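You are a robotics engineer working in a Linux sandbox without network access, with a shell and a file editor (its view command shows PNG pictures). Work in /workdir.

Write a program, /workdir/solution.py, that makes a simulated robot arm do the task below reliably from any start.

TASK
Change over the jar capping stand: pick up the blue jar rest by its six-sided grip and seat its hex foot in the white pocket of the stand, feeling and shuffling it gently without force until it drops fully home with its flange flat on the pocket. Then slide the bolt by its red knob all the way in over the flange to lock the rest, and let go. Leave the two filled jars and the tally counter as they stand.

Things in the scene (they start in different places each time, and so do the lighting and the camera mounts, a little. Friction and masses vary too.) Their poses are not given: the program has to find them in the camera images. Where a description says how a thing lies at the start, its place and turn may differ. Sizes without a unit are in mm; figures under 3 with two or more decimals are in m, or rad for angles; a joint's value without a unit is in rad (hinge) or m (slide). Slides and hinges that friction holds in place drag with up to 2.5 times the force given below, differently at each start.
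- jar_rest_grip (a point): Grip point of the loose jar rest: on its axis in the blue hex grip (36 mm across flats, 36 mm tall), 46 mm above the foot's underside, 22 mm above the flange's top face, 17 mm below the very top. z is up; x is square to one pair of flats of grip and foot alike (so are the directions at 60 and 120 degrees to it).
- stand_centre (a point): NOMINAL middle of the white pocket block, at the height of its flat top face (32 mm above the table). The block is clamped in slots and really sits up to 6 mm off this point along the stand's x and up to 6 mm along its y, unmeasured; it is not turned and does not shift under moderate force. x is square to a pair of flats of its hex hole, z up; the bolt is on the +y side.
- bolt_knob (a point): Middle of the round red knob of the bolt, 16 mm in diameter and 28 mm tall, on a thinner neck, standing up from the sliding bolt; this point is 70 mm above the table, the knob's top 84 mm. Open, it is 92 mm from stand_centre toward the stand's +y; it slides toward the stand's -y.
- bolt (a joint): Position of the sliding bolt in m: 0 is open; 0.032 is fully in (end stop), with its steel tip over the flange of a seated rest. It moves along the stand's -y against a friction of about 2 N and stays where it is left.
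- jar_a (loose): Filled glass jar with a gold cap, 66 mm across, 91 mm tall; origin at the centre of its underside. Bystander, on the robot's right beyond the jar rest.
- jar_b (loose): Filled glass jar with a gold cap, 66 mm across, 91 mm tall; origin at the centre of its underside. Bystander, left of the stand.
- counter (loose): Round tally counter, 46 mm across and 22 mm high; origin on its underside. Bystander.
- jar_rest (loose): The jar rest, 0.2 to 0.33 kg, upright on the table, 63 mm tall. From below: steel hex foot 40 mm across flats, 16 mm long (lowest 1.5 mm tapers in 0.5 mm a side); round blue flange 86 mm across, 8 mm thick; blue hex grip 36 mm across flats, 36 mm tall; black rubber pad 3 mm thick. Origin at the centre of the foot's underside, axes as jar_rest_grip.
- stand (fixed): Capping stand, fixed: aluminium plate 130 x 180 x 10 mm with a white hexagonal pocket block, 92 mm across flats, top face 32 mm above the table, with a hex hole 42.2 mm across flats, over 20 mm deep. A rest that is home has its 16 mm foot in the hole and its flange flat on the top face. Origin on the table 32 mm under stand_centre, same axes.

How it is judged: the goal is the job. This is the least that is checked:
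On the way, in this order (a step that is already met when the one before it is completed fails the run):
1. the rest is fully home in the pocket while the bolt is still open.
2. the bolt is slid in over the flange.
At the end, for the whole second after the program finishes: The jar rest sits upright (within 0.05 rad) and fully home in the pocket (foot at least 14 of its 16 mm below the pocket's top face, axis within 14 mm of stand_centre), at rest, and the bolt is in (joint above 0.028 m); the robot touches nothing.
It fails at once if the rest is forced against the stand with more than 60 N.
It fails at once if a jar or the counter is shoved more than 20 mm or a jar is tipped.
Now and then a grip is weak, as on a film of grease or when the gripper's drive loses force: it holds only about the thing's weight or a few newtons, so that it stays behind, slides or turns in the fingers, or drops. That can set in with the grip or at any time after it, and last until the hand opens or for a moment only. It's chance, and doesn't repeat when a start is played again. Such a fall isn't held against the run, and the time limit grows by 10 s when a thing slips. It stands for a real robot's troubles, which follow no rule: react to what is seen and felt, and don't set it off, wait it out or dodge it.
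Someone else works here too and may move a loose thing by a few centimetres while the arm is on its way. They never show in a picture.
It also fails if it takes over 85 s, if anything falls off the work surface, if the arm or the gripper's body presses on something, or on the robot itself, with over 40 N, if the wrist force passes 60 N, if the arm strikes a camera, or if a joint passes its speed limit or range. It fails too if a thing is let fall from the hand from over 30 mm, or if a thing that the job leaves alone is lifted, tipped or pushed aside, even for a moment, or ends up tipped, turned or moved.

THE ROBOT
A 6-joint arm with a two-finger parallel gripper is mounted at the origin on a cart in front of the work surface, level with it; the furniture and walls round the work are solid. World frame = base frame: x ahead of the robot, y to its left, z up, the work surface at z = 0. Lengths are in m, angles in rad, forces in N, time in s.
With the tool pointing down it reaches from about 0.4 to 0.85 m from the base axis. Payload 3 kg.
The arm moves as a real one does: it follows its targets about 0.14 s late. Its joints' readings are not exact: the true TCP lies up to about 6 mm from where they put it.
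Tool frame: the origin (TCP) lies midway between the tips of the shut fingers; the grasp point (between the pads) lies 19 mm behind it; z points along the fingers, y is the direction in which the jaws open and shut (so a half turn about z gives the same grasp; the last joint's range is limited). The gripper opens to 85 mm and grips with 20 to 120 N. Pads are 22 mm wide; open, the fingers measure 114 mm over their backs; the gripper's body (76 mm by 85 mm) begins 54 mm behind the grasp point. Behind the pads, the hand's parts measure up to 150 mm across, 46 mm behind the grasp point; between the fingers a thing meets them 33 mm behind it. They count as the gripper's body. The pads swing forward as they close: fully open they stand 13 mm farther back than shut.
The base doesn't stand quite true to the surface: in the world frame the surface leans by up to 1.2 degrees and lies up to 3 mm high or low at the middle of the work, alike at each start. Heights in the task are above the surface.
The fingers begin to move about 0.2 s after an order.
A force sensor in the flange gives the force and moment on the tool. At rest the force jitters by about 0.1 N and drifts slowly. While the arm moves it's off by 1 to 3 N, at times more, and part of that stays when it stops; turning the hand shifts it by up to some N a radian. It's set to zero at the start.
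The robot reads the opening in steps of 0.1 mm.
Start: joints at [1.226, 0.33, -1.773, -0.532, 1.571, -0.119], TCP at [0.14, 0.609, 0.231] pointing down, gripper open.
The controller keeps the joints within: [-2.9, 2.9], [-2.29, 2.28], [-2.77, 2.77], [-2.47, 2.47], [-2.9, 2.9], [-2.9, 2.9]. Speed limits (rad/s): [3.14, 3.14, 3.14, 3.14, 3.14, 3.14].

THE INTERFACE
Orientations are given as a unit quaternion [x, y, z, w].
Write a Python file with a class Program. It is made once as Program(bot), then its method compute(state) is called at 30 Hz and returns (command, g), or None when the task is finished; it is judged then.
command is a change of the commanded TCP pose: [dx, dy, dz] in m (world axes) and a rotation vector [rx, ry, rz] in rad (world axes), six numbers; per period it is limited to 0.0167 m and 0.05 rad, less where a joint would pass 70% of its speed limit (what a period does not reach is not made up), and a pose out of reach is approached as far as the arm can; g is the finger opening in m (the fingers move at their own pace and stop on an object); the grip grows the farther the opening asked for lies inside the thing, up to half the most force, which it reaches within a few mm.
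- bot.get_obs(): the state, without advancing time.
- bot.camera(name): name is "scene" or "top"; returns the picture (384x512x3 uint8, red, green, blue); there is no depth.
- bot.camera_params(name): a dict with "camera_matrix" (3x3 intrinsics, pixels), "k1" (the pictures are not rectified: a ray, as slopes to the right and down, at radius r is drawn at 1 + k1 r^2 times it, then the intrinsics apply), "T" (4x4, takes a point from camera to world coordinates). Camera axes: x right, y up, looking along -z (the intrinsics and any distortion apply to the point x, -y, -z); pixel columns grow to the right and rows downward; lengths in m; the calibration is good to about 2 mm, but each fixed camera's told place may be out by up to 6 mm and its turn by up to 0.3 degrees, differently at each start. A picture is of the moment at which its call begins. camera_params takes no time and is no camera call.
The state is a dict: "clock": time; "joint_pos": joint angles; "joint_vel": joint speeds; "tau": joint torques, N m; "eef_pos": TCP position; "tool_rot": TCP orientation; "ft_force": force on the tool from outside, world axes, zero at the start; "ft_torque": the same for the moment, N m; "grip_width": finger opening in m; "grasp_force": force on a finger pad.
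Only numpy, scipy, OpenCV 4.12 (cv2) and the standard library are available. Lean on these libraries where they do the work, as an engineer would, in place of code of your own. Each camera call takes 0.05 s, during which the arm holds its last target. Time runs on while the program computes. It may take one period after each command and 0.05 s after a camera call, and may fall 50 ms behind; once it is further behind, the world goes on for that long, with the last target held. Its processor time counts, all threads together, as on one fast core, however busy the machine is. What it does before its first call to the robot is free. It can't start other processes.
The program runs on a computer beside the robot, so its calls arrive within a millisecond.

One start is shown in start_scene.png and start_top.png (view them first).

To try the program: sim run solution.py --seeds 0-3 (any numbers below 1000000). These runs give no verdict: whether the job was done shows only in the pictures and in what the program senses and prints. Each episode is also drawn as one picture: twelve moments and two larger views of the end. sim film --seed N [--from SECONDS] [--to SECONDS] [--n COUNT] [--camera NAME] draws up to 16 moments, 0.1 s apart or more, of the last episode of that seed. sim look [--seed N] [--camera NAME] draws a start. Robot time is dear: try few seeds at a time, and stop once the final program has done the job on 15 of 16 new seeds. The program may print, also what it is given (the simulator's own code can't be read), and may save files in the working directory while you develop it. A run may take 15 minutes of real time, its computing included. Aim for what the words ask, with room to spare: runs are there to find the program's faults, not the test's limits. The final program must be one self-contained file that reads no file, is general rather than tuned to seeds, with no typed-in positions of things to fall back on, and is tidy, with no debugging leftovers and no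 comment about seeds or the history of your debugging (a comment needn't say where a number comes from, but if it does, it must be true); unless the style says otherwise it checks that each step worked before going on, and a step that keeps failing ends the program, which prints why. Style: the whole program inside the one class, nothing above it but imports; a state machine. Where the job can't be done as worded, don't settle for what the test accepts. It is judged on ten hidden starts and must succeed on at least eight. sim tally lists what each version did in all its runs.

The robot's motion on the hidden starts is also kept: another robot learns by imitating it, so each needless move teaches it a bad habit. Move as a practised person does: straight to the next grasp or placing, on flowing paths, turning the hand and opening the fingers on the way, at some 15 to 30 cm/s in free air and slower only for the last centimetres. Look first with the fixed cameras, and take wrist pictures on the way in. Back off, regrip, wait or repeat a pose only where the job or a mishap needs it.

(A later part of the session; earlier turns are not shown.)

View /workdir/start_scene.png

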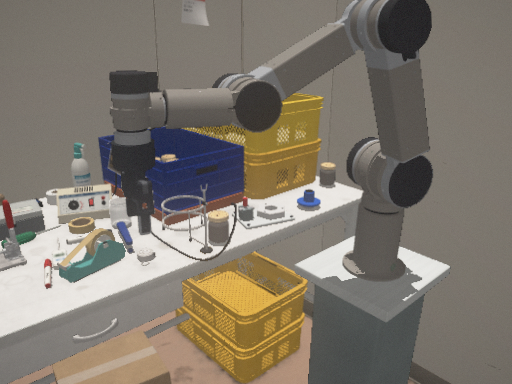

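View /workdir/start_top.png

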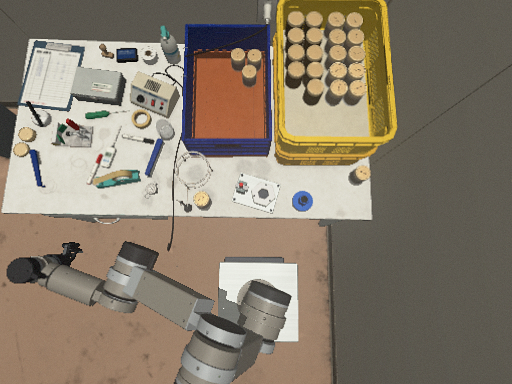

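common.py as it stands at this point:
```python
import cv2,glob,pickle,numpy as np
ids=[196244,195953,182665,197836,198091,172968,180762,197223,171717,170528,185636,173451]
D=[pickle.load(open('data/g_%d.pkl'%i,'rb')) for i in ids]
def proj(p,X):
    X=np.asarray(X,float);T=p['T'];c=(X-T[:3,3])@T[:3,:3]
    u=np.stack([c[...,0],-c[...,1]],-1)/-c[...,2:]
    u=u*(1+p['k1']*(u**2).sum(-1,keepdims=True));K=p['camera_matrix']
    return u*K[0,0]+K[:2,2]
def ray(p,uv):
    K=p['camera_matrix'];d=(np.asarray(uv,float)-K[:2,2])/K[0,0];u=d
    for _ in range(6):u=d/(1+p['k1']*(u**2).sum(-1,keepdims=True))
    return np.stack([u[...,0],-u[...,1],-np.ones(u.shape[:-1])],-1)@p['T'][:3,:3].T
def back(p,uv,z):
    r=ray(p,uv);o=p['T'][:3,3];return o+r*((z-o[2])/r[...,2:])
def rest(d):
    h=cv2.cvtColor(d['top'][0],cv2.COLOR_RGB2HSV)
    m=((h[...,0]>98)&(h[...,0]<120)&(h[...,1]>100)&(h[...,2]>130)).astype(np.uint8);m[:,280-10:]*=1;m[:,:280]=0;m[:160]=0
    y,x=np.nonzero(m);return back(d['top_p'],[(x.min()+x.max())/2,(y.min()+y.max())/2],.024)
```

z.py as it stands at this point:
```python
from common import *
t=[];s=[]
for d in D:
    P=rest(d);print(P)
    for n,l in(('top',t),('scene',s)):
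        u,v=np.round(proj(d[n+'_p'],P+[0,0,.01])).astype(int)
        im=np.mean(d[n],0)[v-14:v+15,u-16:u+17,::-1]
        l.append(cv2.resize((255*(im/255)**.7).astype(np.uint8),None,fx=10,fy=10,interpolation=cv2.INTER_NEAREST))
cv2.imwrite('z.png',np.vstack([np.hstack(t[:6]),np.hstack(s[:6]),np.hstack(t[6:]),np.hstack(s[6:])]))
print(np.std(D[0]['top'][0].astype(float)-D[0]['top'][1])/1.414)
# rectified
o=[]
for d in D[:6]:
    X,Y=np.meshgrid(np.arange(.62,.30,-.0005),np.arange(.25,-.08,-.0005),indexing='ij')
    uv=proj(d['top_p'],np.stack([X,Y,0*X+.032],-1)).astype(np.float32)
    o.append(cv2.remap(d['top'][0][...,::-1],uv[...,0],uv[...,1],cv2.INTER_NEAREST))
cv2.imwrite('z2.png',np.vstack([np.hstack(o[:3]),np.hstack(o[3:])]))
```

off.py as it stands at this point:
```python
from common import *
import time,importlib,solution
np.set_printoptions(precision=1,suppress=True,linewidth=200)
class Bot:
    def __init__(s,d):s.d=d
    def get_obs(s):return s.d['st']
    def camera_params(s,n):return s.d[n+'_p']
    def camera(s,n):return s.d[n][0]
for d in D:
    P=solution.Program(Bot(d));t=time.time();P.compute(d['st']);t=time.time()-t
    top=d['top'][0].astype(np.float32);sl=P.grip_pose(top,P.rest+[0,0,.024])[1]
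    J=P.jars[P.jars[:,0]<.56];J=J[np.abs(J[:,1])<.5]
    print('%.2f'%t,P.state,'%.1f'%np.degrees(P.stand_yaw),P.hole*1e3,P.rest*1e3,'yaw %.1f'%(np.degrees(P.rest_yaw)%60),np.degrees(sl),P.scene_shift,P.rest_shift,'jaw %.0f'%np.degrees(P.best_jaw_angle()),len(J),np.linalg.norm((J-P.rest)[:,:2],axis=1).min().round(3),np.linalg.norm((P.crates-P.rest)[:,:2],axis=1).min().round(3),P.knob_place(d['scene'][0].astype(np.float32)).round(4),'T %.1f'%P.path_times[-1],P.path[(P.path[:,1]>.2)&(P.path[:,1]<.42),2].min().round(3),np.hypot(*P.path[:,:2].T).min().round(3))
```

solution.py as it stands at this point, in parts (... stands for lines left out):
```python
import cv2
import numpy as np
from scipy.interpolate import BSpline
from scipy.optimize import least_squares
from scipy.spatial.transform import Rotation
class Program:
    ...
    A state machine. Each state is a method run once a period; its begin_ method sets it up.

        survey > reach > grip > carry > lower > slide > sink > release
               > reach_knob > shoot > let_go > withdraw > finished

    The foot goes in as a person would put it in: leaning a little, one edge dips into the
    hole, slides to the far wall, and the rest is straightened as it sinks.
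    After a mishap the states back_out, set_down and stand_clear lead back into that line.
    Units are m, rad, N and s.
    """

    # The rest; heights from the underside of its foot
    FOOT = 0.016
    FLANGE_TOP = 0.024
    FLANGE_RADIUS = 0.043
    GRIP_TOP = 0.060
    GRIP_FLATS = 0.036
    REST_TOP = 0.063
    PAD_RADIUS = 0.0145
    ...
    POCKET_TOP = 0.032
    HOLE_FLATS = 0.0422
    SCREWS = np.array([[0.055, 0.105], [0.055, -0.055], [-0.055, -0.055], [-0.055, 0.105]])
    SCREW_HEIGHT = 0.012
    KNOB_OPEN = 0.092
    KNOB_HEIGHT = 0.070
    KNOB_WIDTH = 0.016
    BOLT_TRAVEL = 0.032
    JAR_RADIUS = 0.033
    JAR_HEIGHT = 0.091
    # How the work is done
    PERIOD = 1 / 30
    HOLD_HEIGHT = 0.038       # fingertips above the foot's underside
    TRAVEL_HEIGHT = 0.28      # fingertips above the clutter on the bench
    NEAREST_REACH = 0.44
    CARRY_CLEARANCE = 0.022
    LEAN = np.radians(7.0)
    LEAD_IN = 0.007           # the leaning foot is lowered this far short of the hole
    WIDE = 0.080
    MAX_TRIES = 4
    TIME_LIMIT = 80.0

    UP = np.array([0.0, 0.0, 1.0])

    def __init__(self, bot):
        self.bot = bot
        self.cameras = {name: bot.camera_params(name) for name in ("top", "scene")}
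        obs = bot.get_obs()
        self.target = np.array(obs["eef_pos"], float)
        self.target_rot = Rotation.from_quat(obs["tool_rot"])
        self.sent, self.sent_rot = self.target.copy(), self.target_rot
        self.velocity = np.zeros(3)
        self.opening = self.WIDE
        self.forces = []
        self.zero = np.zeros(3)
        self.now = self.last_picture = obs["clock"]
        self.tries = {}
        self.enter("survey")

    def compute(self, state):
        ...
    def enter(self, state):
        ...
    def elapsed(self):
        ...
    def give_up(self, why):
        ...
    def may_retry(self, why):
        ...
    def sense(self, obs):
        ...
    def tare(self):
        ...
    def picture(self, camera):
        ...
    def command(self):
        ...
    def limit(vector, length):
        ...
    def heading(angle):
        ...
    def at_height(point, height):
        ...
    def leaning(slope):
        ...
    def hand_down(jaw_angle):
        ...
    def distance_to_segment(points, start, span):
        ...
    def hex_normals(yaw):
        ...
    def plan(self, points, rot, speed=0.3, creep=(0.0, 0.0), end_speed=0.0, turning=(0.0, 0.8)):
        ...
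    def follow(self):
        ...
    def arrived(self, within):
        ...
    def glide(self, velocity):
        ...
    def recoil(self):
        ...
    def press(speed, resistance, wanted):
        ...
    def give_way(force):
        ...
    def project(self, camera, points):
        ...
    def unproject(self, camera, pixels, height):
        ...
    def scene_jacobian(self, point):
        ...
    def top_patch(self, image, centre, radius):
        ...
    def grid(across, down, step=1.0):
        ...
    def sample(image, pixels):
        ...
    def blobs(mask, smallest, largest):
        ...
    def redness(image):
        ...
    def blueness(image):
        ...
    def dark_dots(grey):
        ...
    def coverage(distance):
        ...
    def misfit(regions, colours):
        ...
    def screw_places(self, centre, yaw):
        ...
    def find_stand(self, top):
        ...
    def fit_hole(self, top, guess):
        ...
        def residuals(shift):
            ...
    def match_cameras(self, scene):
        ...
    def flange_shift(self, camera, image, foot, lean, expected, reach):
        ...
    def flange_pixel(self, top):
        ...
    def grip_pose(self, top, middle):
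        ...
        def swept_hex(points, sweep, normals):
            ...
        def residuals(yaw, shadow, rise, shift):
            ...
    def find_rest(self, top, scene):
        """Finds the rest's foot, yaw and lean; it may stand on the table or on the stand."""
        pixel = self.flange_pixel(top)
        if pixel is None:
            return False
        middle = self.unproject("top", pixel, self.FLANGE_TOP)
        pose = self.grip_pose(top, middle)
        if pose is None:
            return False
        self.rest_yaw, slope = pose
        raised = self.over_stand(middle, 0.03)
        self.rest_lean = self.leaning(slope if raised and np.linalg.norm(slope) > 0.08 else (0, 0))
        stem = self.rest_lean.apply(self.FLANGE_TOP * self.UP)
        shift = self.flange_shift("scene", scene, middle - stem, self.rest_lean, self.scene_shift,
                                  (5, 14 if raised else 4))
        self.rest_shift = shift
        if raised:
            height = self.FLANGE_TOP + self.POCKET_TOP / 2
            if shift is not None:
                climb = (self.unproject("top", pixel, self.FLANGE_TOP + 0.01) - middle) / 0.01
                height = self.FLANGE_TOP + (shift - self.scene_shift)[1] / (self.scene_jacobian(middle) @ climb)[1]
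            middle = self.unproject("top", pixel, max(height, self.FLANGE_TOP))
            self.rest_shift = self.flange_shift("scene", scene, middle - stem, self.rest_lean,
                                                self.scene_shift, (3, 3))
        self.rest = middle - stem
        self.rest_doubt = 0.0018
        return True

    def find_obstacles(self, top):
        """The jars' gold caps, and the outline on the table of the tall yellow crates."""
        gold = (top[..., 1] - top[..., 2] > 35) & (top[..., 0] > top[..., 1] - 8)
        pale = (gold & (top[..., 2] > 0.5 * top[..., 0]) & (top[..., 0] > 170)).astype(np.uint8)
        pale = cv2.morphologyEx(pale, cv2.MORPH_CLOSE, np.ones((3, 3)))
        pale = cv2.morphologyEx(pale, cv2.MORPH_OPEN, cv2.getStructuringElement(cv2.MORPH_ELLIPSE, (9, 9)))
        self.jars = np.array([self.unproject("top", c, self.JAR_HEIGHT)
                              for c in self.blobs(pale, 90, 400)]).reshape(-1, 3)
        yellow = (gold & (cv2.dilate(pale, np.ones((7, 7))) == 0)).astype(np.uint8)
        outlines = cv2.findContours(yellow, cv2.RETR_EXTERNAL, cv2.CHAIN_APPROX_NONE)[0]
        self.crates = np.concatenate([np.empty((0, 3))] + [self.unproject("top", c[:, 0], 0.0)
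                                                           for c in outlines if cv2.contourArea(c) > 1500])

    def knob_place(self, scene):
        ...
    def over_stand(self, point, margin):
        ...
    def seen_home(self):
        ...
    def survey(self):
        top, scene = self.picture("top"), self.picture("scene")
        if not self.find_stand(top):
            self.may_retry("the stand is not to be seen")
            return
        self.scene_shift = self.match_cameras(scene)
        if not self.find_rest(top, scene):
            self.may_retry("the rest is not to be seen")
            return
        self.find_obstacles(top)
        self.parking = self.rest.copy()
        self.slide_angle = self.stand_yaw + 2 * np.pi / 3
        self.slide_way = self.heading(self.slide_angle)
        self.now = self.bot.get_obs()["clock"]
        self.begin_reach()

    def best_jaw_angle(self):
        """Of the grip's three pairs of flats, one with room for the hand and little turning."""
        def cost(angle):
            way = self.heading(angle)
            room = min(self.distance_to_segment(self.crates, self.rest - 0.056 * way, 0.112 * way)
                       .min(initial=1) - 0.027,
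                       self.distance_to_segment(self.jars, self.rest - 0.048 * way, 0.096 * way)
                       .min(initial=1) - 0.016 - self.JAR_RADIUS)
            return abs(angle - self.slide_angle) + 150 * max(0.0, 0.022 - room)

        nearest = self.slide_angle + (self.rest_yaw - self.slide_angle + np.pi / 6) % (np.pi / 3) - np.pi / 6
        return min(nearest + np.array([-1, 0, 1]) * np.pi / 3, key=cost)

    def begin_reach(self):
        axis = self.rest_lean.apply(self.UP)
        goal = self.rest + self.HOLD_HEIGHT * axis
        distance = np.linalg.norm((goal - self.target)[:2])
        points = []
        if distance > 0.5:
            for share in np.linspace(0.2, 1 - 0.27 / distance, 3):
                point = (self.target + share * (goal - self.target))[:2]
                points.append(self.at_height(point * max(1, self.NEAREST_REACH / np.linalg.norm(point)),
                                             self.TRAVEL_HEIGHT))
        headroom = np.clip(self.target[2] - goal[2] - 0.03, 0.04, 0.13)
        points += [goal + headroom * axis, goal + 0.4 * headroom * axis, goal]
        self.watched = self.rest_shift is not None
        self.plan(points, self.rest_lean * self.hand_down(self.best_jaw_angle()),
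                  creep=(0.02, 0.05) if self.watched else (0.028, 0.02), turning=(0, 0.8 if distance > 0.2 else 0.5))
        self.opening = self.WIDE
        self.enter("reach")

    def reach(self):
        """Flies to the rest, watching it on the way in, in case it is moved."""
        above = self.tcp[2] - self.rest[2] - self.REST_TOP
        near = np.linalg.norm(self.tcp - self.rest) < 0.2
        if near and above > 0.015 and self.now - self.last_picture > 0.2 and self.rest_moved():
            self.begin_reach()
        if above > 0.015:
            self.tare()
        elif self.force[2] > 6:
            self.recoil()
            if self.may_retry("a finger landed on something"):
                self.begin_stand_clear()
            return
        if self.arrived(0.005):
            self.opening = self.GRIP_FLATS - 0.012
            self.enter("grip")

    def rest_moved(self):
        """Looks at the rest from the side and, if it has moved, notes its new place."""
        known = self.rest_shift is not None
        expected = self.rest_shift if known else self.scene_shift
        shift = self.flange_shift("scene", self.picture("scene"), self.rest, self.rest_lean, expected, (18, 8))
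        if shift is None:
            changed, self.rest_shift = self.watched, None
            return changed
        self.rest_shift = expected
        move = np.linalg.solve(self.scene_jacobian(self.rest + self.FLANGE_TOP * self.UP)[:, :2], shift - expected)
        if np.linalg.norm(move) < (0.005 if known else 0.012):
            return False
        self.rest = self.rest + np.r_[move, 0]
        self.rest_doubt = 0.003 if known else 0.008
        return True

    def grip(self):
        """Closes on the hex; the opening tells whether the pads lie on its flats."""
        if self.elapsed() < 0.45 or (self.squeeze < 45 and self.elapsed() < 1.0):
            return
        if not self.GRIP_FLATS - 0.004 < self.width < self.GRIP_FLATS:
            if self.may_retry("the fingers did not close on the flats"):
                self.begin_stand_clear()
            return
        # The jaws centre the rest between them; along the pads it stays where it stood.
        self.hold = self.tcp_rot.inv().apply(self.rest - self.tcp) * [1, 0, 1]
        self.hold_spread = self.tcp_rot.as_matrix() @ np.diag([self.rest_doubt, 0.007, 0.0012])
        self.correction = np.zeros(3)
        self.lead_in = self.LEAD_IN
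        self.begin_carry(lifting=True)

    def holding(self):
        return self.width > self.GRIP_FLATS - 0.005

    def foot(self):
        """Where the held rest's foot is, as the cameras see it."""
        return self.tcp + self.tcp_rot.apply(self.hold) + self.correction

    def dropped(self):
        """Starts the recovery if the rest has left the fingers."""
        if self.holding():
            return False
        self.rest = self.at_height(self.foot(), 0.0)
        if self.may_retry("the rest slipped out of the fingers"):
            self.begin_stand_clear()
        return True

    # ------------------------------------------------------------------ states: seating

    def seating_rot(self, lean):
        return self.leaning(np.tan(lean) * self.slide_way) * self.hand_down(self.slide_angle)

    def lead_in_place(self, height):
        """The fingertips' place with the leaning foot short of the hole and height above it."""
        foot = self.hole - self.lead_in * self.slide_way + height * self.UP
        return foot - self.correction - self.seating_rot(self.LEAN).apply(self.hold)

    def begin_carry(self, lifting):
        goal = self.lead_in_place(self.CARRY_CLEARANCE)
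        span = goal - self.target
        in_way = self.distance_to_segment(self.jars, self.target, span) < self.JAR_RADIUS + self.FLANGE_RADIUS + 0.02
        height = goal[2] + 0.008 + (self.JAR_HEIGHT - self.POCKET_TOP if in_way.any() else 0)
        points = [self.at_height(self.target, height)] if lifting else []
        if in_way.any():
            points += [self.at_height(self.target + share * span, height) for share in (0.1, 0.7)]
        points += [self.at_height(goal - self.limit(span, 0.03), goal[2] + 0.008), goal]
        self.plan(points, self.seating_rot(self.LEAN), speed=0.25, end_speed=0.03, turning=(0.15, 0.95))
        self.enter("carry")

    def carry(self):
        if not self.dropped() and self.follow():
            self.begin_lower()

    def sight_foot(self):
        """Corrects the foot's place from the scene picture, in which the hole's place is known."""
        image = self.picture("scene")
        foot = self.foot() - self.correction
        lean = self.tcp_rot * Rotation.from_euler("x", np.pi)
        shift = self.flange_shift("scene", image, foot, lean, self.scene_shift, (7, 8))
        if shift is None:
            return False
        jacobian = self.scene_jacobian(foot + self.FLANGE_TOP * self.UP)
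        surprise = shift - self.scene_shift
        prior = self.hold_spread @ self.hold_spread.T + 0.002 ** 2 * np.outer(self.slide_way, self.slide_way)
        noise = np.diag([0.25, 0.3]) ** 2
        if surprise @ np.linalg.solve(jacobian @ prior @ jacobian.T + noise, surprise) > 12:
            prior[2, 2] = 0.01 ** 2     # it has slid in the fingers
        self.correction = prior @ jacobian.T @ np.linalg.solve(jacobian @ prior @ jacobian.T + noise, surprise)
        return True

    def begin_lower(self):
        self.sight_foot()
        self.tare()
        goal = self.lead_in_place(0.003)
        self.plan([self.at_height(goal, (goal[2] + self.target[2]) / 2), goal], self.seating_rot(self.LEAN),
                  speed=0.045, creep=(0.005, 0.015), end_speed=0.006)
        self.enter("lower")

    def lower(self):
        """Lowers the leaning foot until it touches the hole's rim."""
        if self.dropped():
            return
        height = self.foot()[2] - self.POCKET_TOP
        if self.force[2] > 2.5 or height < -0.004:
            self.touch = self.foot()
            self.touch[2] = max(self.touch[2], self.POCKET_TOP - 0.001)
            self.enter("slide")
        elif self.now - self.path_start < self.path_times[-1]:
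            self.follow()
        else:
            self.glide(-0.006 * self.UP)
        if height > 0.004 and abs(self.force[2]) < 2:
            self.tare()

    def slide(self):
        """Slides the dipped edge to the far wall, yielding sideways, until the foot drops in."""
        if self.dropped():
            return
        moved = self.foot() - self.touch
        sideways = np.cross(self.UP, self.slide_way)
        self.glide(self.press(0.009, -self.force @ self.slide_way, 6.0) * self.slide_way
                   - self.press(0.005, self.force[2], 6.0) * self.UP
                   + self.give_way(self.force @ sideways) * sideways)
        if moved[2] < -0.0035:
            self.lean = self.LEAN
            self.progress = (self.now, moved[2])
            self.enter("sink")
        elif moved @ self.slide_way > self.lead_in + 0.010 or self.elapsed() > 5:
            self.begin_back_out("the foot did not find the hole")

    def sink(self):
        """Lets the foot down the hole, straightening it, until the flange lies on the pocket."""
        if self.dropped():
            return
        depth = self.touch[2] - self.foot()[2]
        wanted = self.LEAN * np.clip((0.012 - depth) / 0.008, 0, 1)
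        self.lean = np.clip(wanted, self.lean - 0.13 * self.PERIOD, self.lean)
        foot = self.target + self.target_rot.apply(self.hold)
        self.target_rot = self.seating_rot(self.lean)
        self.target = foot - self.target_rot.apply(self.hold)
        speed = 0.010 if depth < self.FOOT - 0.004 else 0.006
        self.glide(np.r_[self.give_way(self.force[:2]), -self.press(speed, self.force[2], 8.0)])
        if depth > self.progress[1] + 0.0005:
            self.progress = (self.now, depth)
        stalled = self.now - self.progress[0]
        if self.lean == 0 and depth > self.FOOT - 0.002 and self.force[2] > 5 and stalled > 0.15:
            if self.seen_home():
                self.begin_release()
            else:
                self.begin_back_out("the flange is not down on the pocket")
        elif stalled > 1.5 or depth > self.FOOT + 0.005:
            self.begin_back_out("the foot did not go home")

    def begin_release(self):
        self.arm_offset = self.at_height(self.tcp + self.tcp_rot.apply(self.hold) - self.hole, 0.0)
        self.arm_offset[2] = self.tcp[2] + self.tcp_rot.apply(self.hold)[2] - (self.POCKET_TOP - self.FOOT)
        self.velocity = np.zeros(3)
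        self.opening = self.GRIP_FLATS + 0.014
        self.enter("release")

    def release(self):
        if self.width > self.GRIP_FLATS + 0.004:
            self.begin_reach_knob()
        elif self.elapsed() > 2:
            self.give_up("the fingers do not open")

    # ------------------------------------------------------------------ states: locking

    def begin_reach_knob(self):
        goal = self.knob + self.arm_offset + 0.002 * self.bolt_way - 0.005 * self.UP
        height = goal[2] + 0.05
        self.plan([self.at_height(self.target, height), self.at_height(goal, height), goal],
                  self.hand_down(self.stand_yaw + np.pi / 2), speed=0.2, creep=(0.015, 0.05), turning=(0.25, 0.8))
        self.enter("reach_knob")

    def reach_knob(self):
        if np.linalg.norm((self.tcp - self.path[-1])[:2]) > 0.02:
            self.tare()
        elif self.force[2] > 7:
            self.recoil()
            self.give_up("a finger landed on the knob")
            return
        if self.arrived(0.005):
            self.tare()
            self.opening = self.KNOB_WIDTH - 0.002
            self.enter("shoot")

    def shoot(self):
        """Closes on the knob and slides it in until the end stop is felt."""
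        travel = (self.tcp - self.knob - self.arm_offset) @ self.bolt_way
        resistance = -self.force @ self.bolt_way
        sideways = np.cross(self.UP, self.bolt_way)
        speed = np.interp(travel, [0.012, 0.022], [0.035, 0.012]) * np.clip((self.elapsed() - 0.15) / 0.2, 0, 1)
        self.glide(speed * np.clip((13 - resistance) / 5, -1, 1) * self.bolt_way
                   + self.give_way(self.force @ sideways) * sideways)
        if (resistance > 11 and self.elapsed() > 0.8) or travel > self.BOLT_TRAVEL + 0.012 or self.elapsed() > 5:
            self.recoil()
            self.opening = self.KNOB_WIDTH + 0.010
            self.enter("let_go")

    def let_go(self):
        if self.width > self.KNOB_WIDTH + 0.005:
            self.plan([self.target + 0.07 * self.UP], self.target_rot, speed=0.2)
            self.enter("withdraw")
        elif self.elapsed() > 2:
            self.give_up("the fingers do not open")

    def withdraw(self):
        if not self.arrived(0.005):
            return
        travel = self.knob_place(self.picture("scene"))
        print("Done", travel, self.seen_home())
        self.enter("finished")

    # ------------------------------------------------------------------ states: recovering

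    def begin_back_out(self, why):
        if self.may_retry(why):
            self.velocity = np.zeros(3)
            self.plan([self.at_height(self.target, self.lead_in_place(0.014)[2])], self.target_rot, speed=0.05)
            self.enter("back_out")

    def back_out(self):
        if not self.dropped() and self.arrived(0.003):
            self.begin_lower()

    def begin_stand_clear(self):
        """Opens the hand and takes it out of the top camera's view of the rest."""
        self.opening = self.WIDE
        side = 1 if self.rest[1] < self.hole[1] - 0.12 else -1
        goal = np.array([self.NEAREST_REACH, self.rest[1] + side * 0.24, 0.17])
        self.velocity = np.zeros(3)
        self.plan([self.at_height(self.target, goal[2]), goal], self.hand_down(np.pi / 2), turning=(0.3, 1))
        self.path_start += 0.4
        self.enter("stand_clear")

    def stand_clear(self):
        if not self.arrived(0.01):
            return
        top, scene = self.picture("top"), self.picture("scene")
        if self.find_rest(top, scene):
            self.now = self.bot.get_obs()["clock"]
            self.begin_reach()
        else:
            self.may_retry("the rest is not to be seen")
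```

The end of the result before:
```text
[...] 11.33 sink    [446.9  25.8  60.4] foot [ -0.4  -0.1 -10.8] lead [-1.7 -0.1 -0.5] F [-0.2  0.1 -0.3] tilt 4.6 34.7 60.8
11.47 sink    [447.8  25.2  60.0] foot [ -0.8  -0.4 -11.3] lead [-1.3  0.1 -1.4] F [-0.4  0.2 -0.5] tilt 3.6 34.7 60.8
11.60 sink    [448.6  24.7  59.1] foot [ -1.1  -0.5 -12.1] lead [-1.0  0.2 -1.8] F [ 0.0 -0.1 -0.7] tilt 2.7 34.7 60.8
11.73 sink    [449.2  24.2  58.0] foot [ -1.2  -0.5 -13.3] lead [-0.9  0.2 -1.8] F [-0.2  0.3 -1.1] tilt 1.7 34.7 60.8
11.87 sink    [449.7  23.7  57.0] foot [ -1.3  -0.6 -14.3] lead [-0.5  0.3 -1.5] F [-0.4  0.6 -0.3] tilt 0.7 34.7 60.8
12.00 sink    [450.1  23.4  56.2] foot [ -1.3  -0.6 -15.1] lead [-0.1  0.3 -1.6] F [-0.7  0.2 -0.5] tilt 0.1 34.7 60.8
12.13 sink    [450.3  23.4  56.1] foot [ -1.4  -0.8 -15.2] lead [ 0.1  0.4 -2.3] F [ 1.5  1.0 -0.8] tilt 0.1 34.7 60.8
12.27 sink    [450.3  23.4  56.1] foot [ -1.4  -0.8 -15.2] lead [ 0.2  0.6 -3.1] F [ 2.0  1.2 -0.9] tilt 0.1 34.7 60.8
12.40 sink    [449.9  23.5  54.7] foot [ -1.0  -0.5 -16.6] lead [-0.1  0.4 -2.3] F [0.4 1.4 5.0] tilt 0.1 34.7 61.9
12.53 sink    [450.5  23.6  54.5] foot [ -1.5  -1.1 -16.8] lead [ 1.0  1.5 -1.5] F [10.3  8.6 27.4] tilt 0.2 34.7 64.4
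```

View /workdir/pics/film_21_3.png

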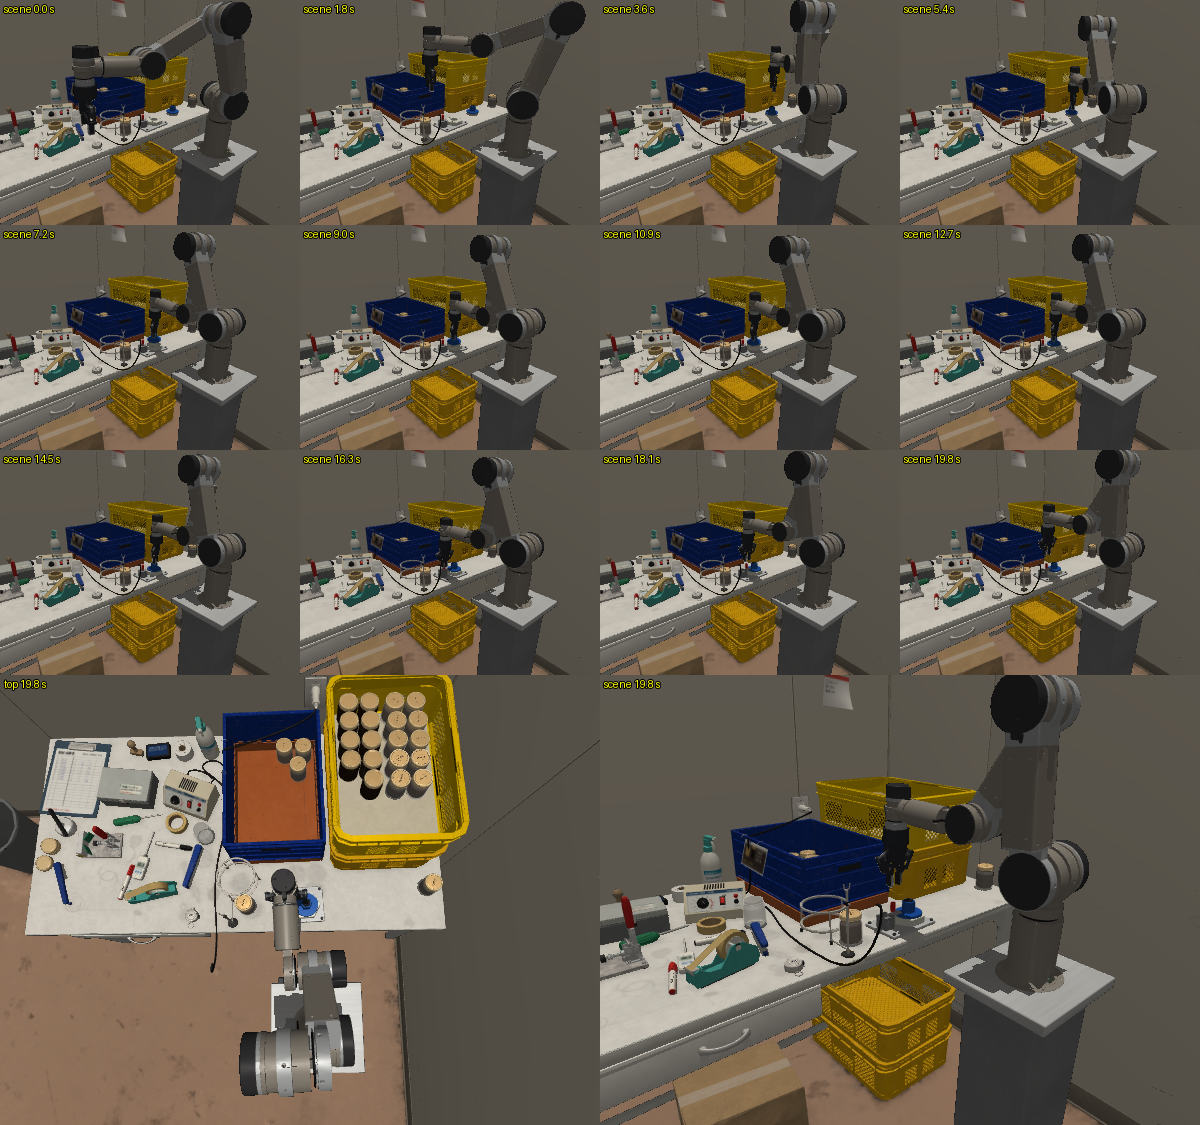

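```bash
cd /workdir; cat > z.py <<'E'
from common import *
import sys
rows=[]
for k in sys.argv[1:]:
    d=pickle.load(open('data/r_%s.pkl'%k,'rb'));I=d['info'];t=[]
    for im,tr in((d['pics'][1][3],0),(d['pics'][-1][3],.032)):
        c=proj(d['P']['scene'],I['knob']+tr*I['bolt_way'])+I['scene_shift'];u,v=np.round(c).astype(int)
        a=cv2.resize(im[v-12:v+20,u-14:u+34,::-1],None,fx=10,fy=10,interpolation=cv2.INTER_NEAREST)
        cv2.drawMarker(a,tuple(((c-[u-14,v-12]+.5)*10).astype(int).tolist()),(0,255,0),0,100);t.append(a)
    rows.append(np.vstack(t))
cv2.imwrite('z.png',np.hstack(rows))
E
python3 z.py 196244 195953 182665 197836
```

View /workdir/z.png

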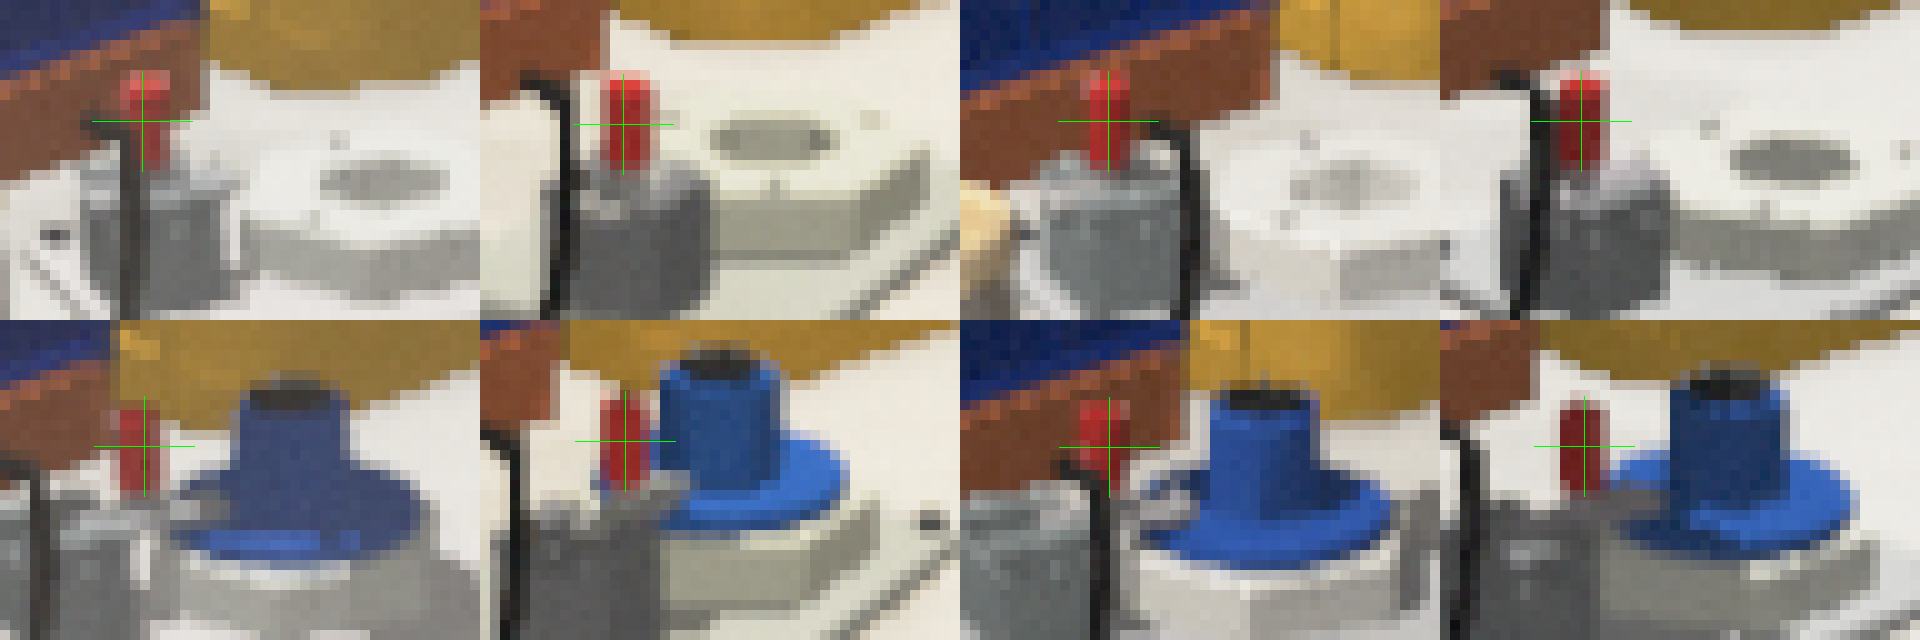

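```bash
cd /workdir; cat > ed1.py <<'E'
s=open('solution.py').read()
def rep(a,b):
    global s
    assert s.count(a)==1,(s.count(a),a);s=s.replace(a,b)
def sec(a,b,new):
    global s
    i=s.index(a);j=s.index(b,i) if b else len(s);s=s[:i]+new+s[j:]
rep("LEAD_IN = 0.007           # the leaning foot is lowered this far short of the hole","LEAD_IN = 0.009           # the leaning foot is lowered this far short of the hole")
rep("After a mishap the states back_out, set_down and stand_clear lead back into that line.","After a mishap the states back_out, reopen and stand_clear lead back into that line.")
sec("        shift = self.flange_shift(\"scene\", scene, middle - stem, self.rest_lean, self.scene_shift,\n","    def find_obstacles",'''        shift = self.flange_shift("scene", scene, middle - stem, self.rest_lean, self.scene_shift,
                                  (5, 15 if raised else 4))
        self.watched = self.rest_matched = shift is not None
        self.rest_shift = shift if self.watched and not raised else self.scene_shift
        if raised:
            rise = self.POCKET_TOP
            if self.watched:
                climb = (self.unproject("top", pixel, self.FLANGE_TOP + 0.01) - middle) / 0.01
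                rise = (shift - self.scene_shift)[1] / (self.scene_jacobian(middle) @ climb)[1]
            middle = self.unproject("top", pixel, self.FLANGE_TOP + max(rise, 0.0))
        self.rest = middle - stem
        self.rest_doubt = 0.0018
        return True

''')
rep("        self.parking = self.rest.copy()\n","")
sec("    def best_jaw_angle",None,'''    def best_jaw_angle(self):
        """Of the grip's three pairs of flats, one with room for the hand and little turning."""
        def cost(angle):
            way = self.heading(angle)
            knuckles, fingers = ((self.rest - half * way, 2 * half * way) for half in (0.056, 0.048))
            room = min(self.distance_to_segment(self.crates, *knuckles).min(initial=1) - 0.027,
                       self.distance_to_segment(self.jars, *fingers).min(initial=1) - 0.016 - self.JAR_RADIUS,
                       self.distance_to_segment(self.knob, *fingers) - 0.016 - self.KNOB_WIDTH)
            return abs(angle - self.slide_angle) + 150 * max(0.0, 0.022 - room)

        nearest = self.slide_angle + (self.rest_yaw - self.slide_angle + np.pi / 6) % (np.pi / 3) - np.pi / 6
        return min(nearest + np.array([-1, 0, 1]) * np.pi / 3, key=cost)

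    def begin_reach(self):
        axis = self.rest_lean.apply(self.UP)
        goal = self.rest + self.HOLD_HEIGHT * axis
        distance = np.linalg.norm((goal - self.target)[:2])
        points = []
        if distance > 0.5:
            for share in np.linspace(0.2, 1 - 0.27 / distance, 3):
                point = (self.target + share * (goal - self.target))[:2]
                points.append(self.at_height(point * max(1, self.NEAREST_REACH / np.linalg.norm(point)),
                                             self.TRAVEL_HEIGHT))
        headroom = np.clip(self.target[2] - goal[2] - 0.03, 0.03, 0.13)
        points += [goal + headroom * axis, goal + 0.4 * headroom * axis, goal]
        self.jaw_angle = self.best_jaw_angle()
        self.plan(points, self.rest_lean * self.hand_down(self.jaw_angle),
                  creep=(0.02, 0.05 if self.watched else 0.02), turning=(0, 0.8 if distance > 0.2 else 0.5))
        self.opening = self.WIDE
        self.enter("reach")

    def reach(self):
        """Flies to the rest, watching it on the way in, in case it is moved."""
        above = self.tcp[2] - self.rest[2] - self.REST_TOP > 0.015
        near = np.linalg.norm(self.tcp - self.rest) < 0.2
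        if near and above and self.now - self.last_picture > 0.2 and self.watch_rest():
            self.begin_reach()
        if above:
            self.tare()
        elif self.force[2] > 5:
            self.recoil()
            if self.may_retry("a finger landed on something"):
                self.begin_stand_clear()
            return
        if self.arrived(0.005):
            self.opening = self.GRIP_FLATS - 0.012
            self.enter("grip")

    def watch_rest(self):
        """Looks at the rest from the side; true if it has moved or gone out of sight."""
        shift = self.flange_shift("scene", self.picture("scene"), self.rest, self.rest_lean,
                                  self.rest_shift, (18, 8))
        was_watched, self.watched = self.watched, shift is not None
        if not self.watched:
            return was_watched
        jacobian = self.scene_jacobian(self.rest + self.FLANGE_TOP * self.UP)
        move = np.linalg.solve(jacobian[:, :2], shift - self.rest_shift)
        if np.linalg.norm(move) < (0.005 if self.rest_matched else 0.012):
            return False
        self.rest = self.rest + np.r_[move, 0]
        self.rest_doubt = 0.003 if self.rest_matched else 0.008
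        return True

    def grip(self):
        """Closes on the hex; the opening tells whether the pads lie on its flats."""
        if self.elapsed() < 0.45 or (self.squeeze < 45 and self.elapsed() < 0.9):
            return
        if self.squeeze < 45 and self.holding():
            if self.may_retry("the grip is weak"):
                self.begin_reopen()
        elif not self.holding() or self.width > self.GRIP_FLATS - 0.0004:
            if self.may_retry("the fingers did not close on the flats"):
                self.begin_stand_clear()
        else:
            # The jaws centre the rest between them; along the pads it stays where it stood.
            self.hold = self.tcp_rot.inv().apply(self.rest - self.tcp) * [1, 0, 1]
            self.hold_spread = self.tcp_rot.as_matrix() * [self.rest_doubt if self.watched else 0.008,
                                                           0.007, 0.0012]
            self.correction = np.zeros(3)
            self.lead_in = self.LEAD_IN
            self.backed_out = False
            self.begin_carry()

    def holding(self):
        return self.width > self.GRIP_FLATS - 0.004

    def foot(self):
        """Where the held rest's foot is, as the cameras see it."""
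        return self.tcp + self.tcp_rot.apply(self.hold) + self.correction

    def dropped(self):
        """Starts the recovery if the rest has left the fingers."""
        if self.holding():
            return False
        if self.may_retry("the rest slipped out of the fingers"):
            if self.state == "carry" and self.left_behind():
                self.begin_reopen()
            else:
                self.rest = self.at_height(self.foot(), 0.0)
                self.begin_stand_clear()
        return True

    def left_behind(self):
        """Whether the rest is seen standing on the table where it was gripped."""
        before = self.rest
        self.watch_rest()
        return (self.watched and np.linalg.norm(self.rest - before) < 0.02
                and not self.over_stand(self.rest, 0.03))

    # ------------------------------------------------------------------ states: seating

    def seating_rot(self, lean):
        return self.leaning(np.tan(lean) * self.slide_way) * self.hand_down(self.slide_angle)

    def lead_in_place(self, height):
        """The fingertips' place with the leaning foot short of the hole and height above it."""
        foot = self.hole - self.lead_in * self.slide_way + height * self.UP
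        return foot - self.correction - self.seating_rot(self.LEAN).apply(self.hold)

    def begin_carry(self):
        goal = self.lead_in_place(self.CARRY_CLEARANCE)
        span = goal - self.target
        passing = self.distance_to_segment(self.jars, self.target, span).min(initial=1)
        over_jar = passing < min(self.JAR_RADIUS + self.FLANGE_RADIUS + 0.025,
                                 np.linalg.norm((self.jars - self.target)[:, :2], axis=1).min(initial=1))
        height = goal[2] + 0.008 + (self.JAR_HEIGHT - self.POCKET_TOP if over_jar else 0)
        points = [self.target + (height - self.target[2]) * self.rest_lean.apply(self.UP)]
        if over_jar:
            points += [self.at_height(self.target + share * span, height) for share in (0.1, 0.7)]
        points += [self.at_height(goal - self.limit(span, 0.06) / 2, goal[2] + 0.008), goal]
        self.plan(points, self.seating_rot(self.LEAN), speed=0.25, end_speed=0.03, turning=(0.15, 0.95))
        self.enter("carry")

    def carry(self):
        if not self.dropped() and self.follow():
            self.begin_lower()

    def sight_foot(self):
        """Corrects the foot's place from the scene picture, in which the hole's place is known."""
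        image = self.picture("scene")
        foot = self.foot() - self.correction
        lean = self.tcp_rot * Rotation.from_euler("x", np.pi)
        shift = self.flange_shift("scene", image, foot, lean, self.scene_shift, (9, 9))
        if shift is None:
            return False
        jacobian = self.scene_jacobian(foot + self.FLANGE_TOP * self.UP)
        surprise = shift - self.scene_shift
        prior = self.hold_spread @ self.hold_spread.T + 0.002 ** 2 * np.outer(self.slide_way, self.slide_way)
        noise = np.diag([0.25, 0.3]) ** 2
        if surprise @ np.linalg.solve(jacobian @ prior @ jacobian.T + noise, surprise) > 9:
            prior[2, 2] = 0.01 ** 2     # it has slid in the fingers
        self.correction = prior @ jacobian.T @ np.linalg.solve(jacobian @ prior @ jacobian.T + noise, surprise)
        return True

    def begin_lower(self):
        speed = 0.04 if self.sight_foot() else 0.012
        self.tare()
        goal = self.lead_in_place(0.004)
        self.plan([self.at_height(goal, (goal[2] + self.target[2]) / 2), goal], self.seating_rot(self.LEAN),
                  speed=speed, creep=(0.004, 0.015), end_speed=0.006)
        self.enter("lower")

    def lower(self):
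        """Brings the leaning foot down to just above the pocket."""
        if self.dropped():
            return
        if self.force[2] > 5:
            self.recoil()
            self.correction[2] += self.POCKET_TOP - self.foot()[2]
        elif not self.follow():
            if abs(self.force[2]) < 1.5:
                self.tare()
            return
        self.enter("slide")

    def slide(self):
        """Dips the low edge into the hole and slides it to the far wall until the foot drops in."""
        if self.dropped():
            return
        foot = self.foot() - self.hole
        sideways = np.cross(self.UP, self.slide_way)
        down = self.press(0.006, self.force[2], 8.0) if self.force[2] < 8 or self.force[2] > 16 else 0.0
        forward = self.press(0.008, -self.force @ self.slide_way - 0.3 * max(self.force[2], 0), 3.5)
        self.glide(forward * self.slide_way * (foot[2] < 0.005) - down * self.UP
                   + self.give_way(self.force @ sideways) * sideways)
        if foot[2] < -0.003:
            self.straightened, self.deepest, self.last_gain = 0.0, 0.0, self.now
            self.enter("sink")
        elif foot @ self.slide_way > 0.009 or self.elapsed() > 5:
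            self.miss("the foot did not find the hole")

    def sink(self):
        """Lets the foot down the hole, straightening it, until the flange lies on the pocket."""
        if self.dropped():
            return
        depth = self.POCKET_TOP - self.foot()[2]
        self.straightened = min(1.0, self.straightened + self.PERIOD / 1.4)
        lean = self.LEAN * (1 + np.cos(np.pi * self.straightened)) / 2
        foot = self.target + self.target_rot.apply(self.hold)
        self.target_rot = self.seating_rot(lean)
        self.target = foot - self.target_rot.apply(self.hold)
        to_go = self.FOOT - self.FLANGE_RADIUS * lean - (self.POCKET_TOP - foot[2] - self.correction[2])
        speed = np.interp(to_go, [0.001, 0.003], [0.004, 0.008])
        self.glide(np.r_[self.give_way(self.force[:2]), -self.press(speed, self.force[2], 10.0)])
        if depth > self.deepest + 0.0005:
            self.deepest, self.last_gain = depth, self.now
        landed = self.force[2] > 3.5 + 0.3 * np.linalg.norm(self.force[:2])
        stuck = self.now - self.last_gain > 1.5 or depth > self.FOOT + 0.004
        if stuck or (landed and lean < 0.01 and depth > self.FOOT - 0.002):
            self.recoil()
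            if self.seen_home():
                self.opening = self.GRIP_FLATS + 0.014
                self.arm_offset = self.at_height(self.foot() - self.correction - self.hole, 0.0)
                self.enter("release")
            else:
                self.miss("the foot did not go home")

    def release(self):
        if self.width > self.GRIP_FLATS + 0.004:
            self.begin_reach_knob(0.0)
        elif self.elapsed() > 2:
            self.give_up("the fingers do not open")

    # ------------------------------------------------------------------ states: locking

    def begin_reach_knob(self, travel):
        """Goes to straddle the knob, which stands travel along its way."""
        goal = self.knob + self.arm_offset + (travel + 0.002) * self.bolt_way - 0.005 * self.UP
        height = max(goal[2] + 0.05, self.target[2])
        self.plan([self.at_height(self.target, height), self.at_height(goal, height), goal],
                  self.hand_down(self.stand_yaw + np.pi / 2), speed=0.2, creep=(0.012, 0.04), turning=(0.25, 0.8))
        self.opening = self.KNOB_WIDTH + np.interp(travel, [0, 0.02], [0.034, 0.014])
        self.enter("reach_knob")

    def reach_knob(self):
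        if np.linalg.norm((self.tcp - self.path[-1])[:2]) > 0.02 or self.tcp[2] > self.path[-1, 2] + 0.03:
            self.tare()
        elif self.force[2] > 6:
            self.recoil()
            self.felt_stop = False
            self.begin_withdraw()
            return
        if self.arrived(0.005):
            self.tare()
            self.opening = self.KNOB_WIDTH - 0.0003
            self.enter("shoot")

    def shoot(self):
        """Pinches the knob lightly and slides it in until the end stop is felt."""
        travel = (self.tcp - self.knob - self.arm_offset) @ self.bolt_way
        resistance = -self.force @ self.bolt_way
        sideways = np.cross(self.UP, self.bolt_way)
        speed = np.interp(travel, [0.012, 0.022], [0.035, 0.012]) * np.clip((self.elapsed() - 0.15) / 0.2, 0, 1)
        self.glide(speed * np.clip((13 - resistance) / 5, -1, 1) * self.bolt_way
                   + self.give_way(self.force @ sideways) * sideways + self.give_way(self.force[2]) / 2 * self.UP)
        stopped = resistance > 11 and self.elapsed() > 0.8
        if stopped or travel > self.BOLT_TRAVEL + 0.012 or self.elapsed() > 5:
            self.felt_stop = stopped and travel > self.BOLT_TRAVEL - 0.008
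            self.velocity = np.zeros(3)
            self.opening = self.KNOB_WIDTH + 0.010
            self.enter("let_go")

    def let_go(self):
        if self.width > self.KNOB_WIDTH + 0.005:
            self.begin_withdraw()
        elif self.elapsed() > 2:
            self.give_up("the fingers do not open")

    def begin_withdraw(self):
        self.plan([self.tcp + 0.07 * self.UP], self.target_rot, speed=0.2)
        self.enter("withdraw")

    def withdraw(self):
        """Rises clear, then checks by eye that the bolt is in and the rest still home."""
        if not self.arrived(0.005):
            return
        scene = self.picture("scene")
        travel = self.knob_place(scene)
        if travel is None:
            travel = self.BOLT_TRAVEL if self.felt_stop else 0.0
        if travel < self.BOLT_TRAVEL - (0.007 if self.felt_stop else 0.003):
            if self.may_retry("the bolt is not in"):
                self.begin_reach_knob(max(travel, 0.0))
        elif self.seen_home():
            print("The rest is seated and the bolt is in.")
            self.enter("finished")
        else:
            self.give_up("the bolt is in, but the rest is not seen to be home")

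    # ------------------------------------------------------------------ states: recovering

    def miss(self, why):
        """After a first miss with this grip, backs out and aims afresh; after a second, regrips."""
        if not self.may_retry(why):
            return
        if self.backed_out or self.squeeze < 45:
            self.rest = self.at_height(self.foot(), 0.0)
            self.begin_stand_clear()
            return
        self.backed_out = True
        self.lead_in += 0.003
        self.hold_spread = np.diag([0.004, 0.004, 0.0015]) + 0.5 * self.hold_spread
        self.velocity = np.zeros(3)
        self.plan([self.at_height(self.target, self.lead_in_place(0.014)[2])], self.target_rot, speed=0.04)
        self.enter("back_out")

    def back_out(self):
        if not self.dropped() and self.arrived(0.003):
            self.begin_lower()

    def begin_reopen(self):
        self.opening = self.WIDE
        self.velocity = np.zeros(3)
        self.enter("reopen")

    def reopen(self):
        """Opens the hand for a fresh grip on a rest that still stands under it."""
        if self.width > self.WIDE - 0.015:
            self.rest_yaw = self.jaw_angle
            if self.tcp[2] < self.rest[2] + self.HOLD_HEIGHT + 0.006:
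                self.opening = self.GRIP_FLATS - 0.012
                self.enter("grip")
            else:
                self.begin_reach()
        elif self.elapsed() > 2:
            self.give_up("the fingers do not open")

    def begin_stand_clear(self, side=None):
        """Opens the hand and takes it out of the top camera's view of the rest."""
        self.side = side or (1 if self.rest[1] < self.hole[1] - 0.12 else -1)
        goal = np.array([self.NEAREST_REACH, np.clip(self.rest[1] + self.side * 0.24, -0.35, self.knob[1]), 0.17])
        self.opening = self.WIDE
        self.velocity = np.zeros(3)
        self.plan([self.at_height(self.target, goal[2]), goal], self.hand_down(np.pi / 2), turning=(0.3, 1))
        self.path_start += 0.35
        self.enter("stand_clear")

    def stand_clear(self):
        if not self.arrived(0.01):
            return
        top, scene = self.picture("top"), self.picture("scene")
        found = self.find_rest(top, scene)
        self.now = self.bot.get_obs()["clock"]
        if not found:
            if self.may_retry("the rest is not to be seen standing"):
                self.begin_stand_clear(-self.side)
        elif np.linalg.norm((self.rest - self.hole)[:2]) < 0.004 and self.seen_home():
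            self.arm_offset = self.at_height(-self.correction, 0.0)
            self.begin_reach_knob(0.0)
        else:
            self.begin_reach()
''')
rep("        self.zero = np.zeros(3)\n","        self.zero = np.zeros(3)\n        self.correction = np.zeros(3)\n")
open('solution.py','w').write(s)
d=open('dbg.txt').read()
d=d.replace(",'touch z %.1f'%(s.touch[2]*1e3-32)","")
d=d.replace("        tag=s.state;r=super().compute(st)\n","""        tag=s.state
        if tag=='finished': r=s.tail(st)
        else:
            s.hack(st);r=super().compute(st)
            if r is None and TAIL and hasattr(s,'knob'): s.enter('finished');s.plan([s.target+[-.01,-.17,.03]],s.target_rot);r=s.tail(st)
            elif r is not None and s.now<getattr(s,'loose',0): r=r[0],s.loose_w
""")
d+='''    def hack(s,st): pass
    def tail(s,st):
        s.sense(st)
        if not s.arrived(.003): return s.command(),s.opening
        def kn(im):
            uv=np.round(s.project('top',s.knob+.016*s.bolt_way))+s.grid(9,9);w=np.clip(s.sample(s.redness(im.astype(np.float32)),uv)-30,0,None);return s.unproject('top',w@uv/w.sum(),.078)
        top=s.picture('top');px=s.flange_pixel(top)
        print('TRUTH bolt %.1f'%((kn(top)-kn(s.pics[0][3]))@s.bolt_way*1e3),'rest',None if px is None else np.round((s.unproject('top',px,.04)-s.hole)[:2]*1e3,1),'scene',s.knob_place(s.picture('scene')))
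TAIL=True
'''
open('dbg.txt','w').write(d)
E
python3 ed1.py; python3 off.py | cut -c1-60,150-; cat solution.py dbg.txt > dev.py; sim run dev.py --seeds 3-8
```

```text
0.10 reach -19.4 [448.9  17.8  32. ] [ 486.  -222.9    0. ] 
0.09 reach 18.0 [446.5  30.   32. ] [ 448.5 -148.9    0. ] y
0.07 reach -16.4 [468.1  46.7  32. ] [ 451.8 -307.     0. ] 
0.08 reach 3.4 [427.   26.7  32. ] [ 474.9 -191.2    0. ] ya
0.08 reach -17.1 [443.2 -52.1  32. ] [ 373.5 -290.5    0. ] 
0.08 reach -8.7 [449.4  17.7  32. ] [ 394.3 -375.2    0. ] y
0.08 reach -4.9 [434.2  53.5  32. ] [ 410.6 -227.1    0. ] y
0.07 reach -10.9 [436.1 -29.3  32. ] [ 476.5 -229.2    0. ] 
0.07 reach 11.4 [439.   -6.4  32. ] [ 479.3 -388.7    0. ] y
0.08 reach 10.9 [490.   31.8  32. ] [ 465.5 -203.4    0. ] y
0.07 reach -14.5 [442.9 -39.2  32. ] [ 468.1 -305.2    0. ] 
0.08 reach -18.9 [435.3  24.4  32. ] [ 479.9 -132.3    0. ] 27
seed 3: ran (19.42 s, 0.08 s of it while the program computed)
  peaks (forces smoothed over 0.04 s; joint_speed as a share of its limit): {'wrist_N': 21.62, 'joint_speed': 0.52}; upsets: ['jar_rest was moved 25 mm at 3.0 s']
  printed:
    seat err (slide,side,z) [1.7 1.8 1.1] corr [ 3.5 -2.6  0.3] w 34.6
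    bolt travel 30.6 w 15.8 sq 8
    The rest is seated and the bolt is in.
    TRUTH bolt 30.5 rest [-0.6 -0. ] scene 0.03000000000000003
    197836 survey 0.0 reach 0.2 reach 3.4 grip 4.8 carry 5.3 lower 6.8 slide 7.4 sink 9.5 release 12.2 reach_knob 12.4 shoot 14.0 let_go 15.6 withdraw 15.9 finished 16.8 finished 16.8
    {'grip': 8, 'lower': 1, 'slide': 9, 'sink': 17, 'release': 17, 'reach_knob': 8, 'shoot': 16, 'let_go': 22, 'withdraw': 2, 'finished': 2}
seed 4: ran (19.1 s, 0.08 s of it while the program computed)
  peaks (forces smoothed over 0.04 s; joint_speed as a share of its limit): {'wrist_N': 22.91, 'joint_speed': 0.52}
  printed:
    seat err (slide,side,z) [-0.1  2.  -0.5] corr [1.4 2.  0.9] w 34.6
    bolt travel 28.8 w 15.8 sq 9
    The rest is seated and the bolt is in.
    TRUTH bolt 29.6 rest [-1.5 -0.2] scene 0.03100000000000003
    198091 survey 0.0 reach 0.2 grip 5.0 carry 5.5 lower 7.1 slide 7.8 sink 9.3 release 12.0 reach_knob 12.3 shoot 13.8 let_go 15.3 withdraw 15.6 finished 16.5 finished 16.5
    {'grip': 7, 'lower': 1, 'slide': 1, 'sink': 15, 'release': 15, 'reach_knob': 6, 'shoot': 15, 'let_go': 24, 'withdraw': 2, 'finished': 2}
seed 5: ran (20.57 s, 0.08 s of it while the program computed)
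  peaks (forces smoothed over 0.04 s; joint_speed as a share of its limit): {'wrist_N': 25.0, 'joint_speed': 0.51}
  printed:
    seat err (slide,side,z) [-1.8  1.5 -0.4] corr [ 2.2 -1.1  0.5] w 34.8
    bolt travel 30.7 w 15.8 sq 10
    The rest is seated and the bolt is in.
    TRUTH bolt 30.9 rest [-0.7 -0. ] scene 0.030500000000000037
    172968 survey 0.0 reach 0.2 grip 5.2 carry 5.7 lower 8.6 slide 9.2 sink 10.7 release 13.3 reach_knob 13.6 shoot 15.2 let_go 16.8 withdraw 17.0 finished 17.9 finished 17.9
    {'grip': 9, 'lower': 1, 'slide': 1, 'sink': 15, 'release': 14, 'reach_knob': 8, 'shoot': 18, 'let_go': 25, 'withdraw': 1, 'finished': 2}
seed 6: ran (19.17 s, 0.09 s of it while the program computed)
  peaks (forces smoothed over 0.04 s; joint_speed as a share of its limit): {'wrist_N': 26.05, 'joint_speed': 0.52}
  printed:
    seat err (slide,side,z) [-0.9  1.6 -0.1] corr [ 0.8 -4.1  0.7] w 34.7
    bolt travel 33.4 w 15.8 sq 6
    The rest is seated and the bolt is in.
    TRUTH bolt 29.5 rest [-1.3 -0.4] scene 0.029750000000000037
    180762 survey 0.0 reach 0.2 grip 4.7 carry 5.3 lower 7.0 slide 7.7 sink 9.2 release 11.7 reach_knob 12.0 shoot 13.6 let_go 15.4 withdraw 15.6 finished 16.5 finished 16.5
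    {'grip': 7, 'lower': 1, 'slide': 1, 'sink': 14, 'release': 16, 'reach_knob': 4, 'shoot': 15, 'let_go': 27, 'withdraw': 1, 'finished': 3}
seed 7: ran (19.7 s, 0.08 s of it while the program computed)
  peaks (forces smoothed over 0.04 s; joint_speed as a share of its limit): {'wrist_N': 26.98, 'joint_speed': 0.51}
  printed:
    seat err (slide,side,z) [1.5 2.4 0.4] corr [-0.5 -0.3 -0.3] w 34.6
    bolt travel 33.8 w 15.8 sq 7
    The rest is seated and the bolt is in.
    TRUTH bolt 32.0 rest [-1.3  0.1] scene 0.032000000000000035
    197223 survey 0.0 reach 0.2 grip 4.8 carry 5.3 lower 6.8 slide 7.4 sink 9.5 release 12.2 reach_knob 12.4 shoot 14.0 let_go 15.9 withdraw 16.1 finished 17.1 finished 17.1
    {'grip': 10, 'lower': 1, 'slide': 11, 'sink': 18, 'release': 20, 'reach_knob': 6, 'shoot': 14, 'let_go': 28, 'withdraw': 1, 'finished': 2}
seed 8: ran (22.21 s, 0.09 s of it while the program computed)
  peaks (forces smoothed over 0.04 s; joint_speed as a share of its limit): {'wrist_N': 22.71, 'joint_speed': 0.52}; upsets: ['jar_rest was moved 16 mm at 4.1 s']
  printed:
    seat err (slide,side,z) [3.4 3.  1.4] corr [ 8.6  7.8 -0. ] w 33.9
    bolt travel 26.5 w 15.8 sq 6
    The rest is seated and the bolt is in.
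    TRUTH bolt 30.4 rest [-0.5  0.1] scene 0.029000000000000033
    171717 survey 0.0 reach 0.2 grip 6.0 carry 6.5 lower 9.3 slide 10.1 sink 12.6 release 15.2 reach_knob 15.5 shoot 17.1 let_go 18.4 withdraw 18.7 finished 19.6 finished 19.6
    {'grip': 7, 'lower': 1, 'slide': 11, 'sink': 15, 'release': 15, 'reach_knob': 9, 'shoot': 12, 'let_go': 23, 'withdraw': 2, 'finished': 2}
seed 3 drawn, picture: /workdir/pics/film_27_3.png
seed 4 drawn, picture: /workdir/pics/film_27_4.png
seed 5 drawn, picture: /workdir/pics/film_27_5.png
seed 6 drawn, picture: /workdir/pics/film_27_6.png
seed 7 drawn, picture: /workdir/pics/film_27_7.png
seed 8 drawn, picture: /workdir/pics/film_27_8.png
6 run
```

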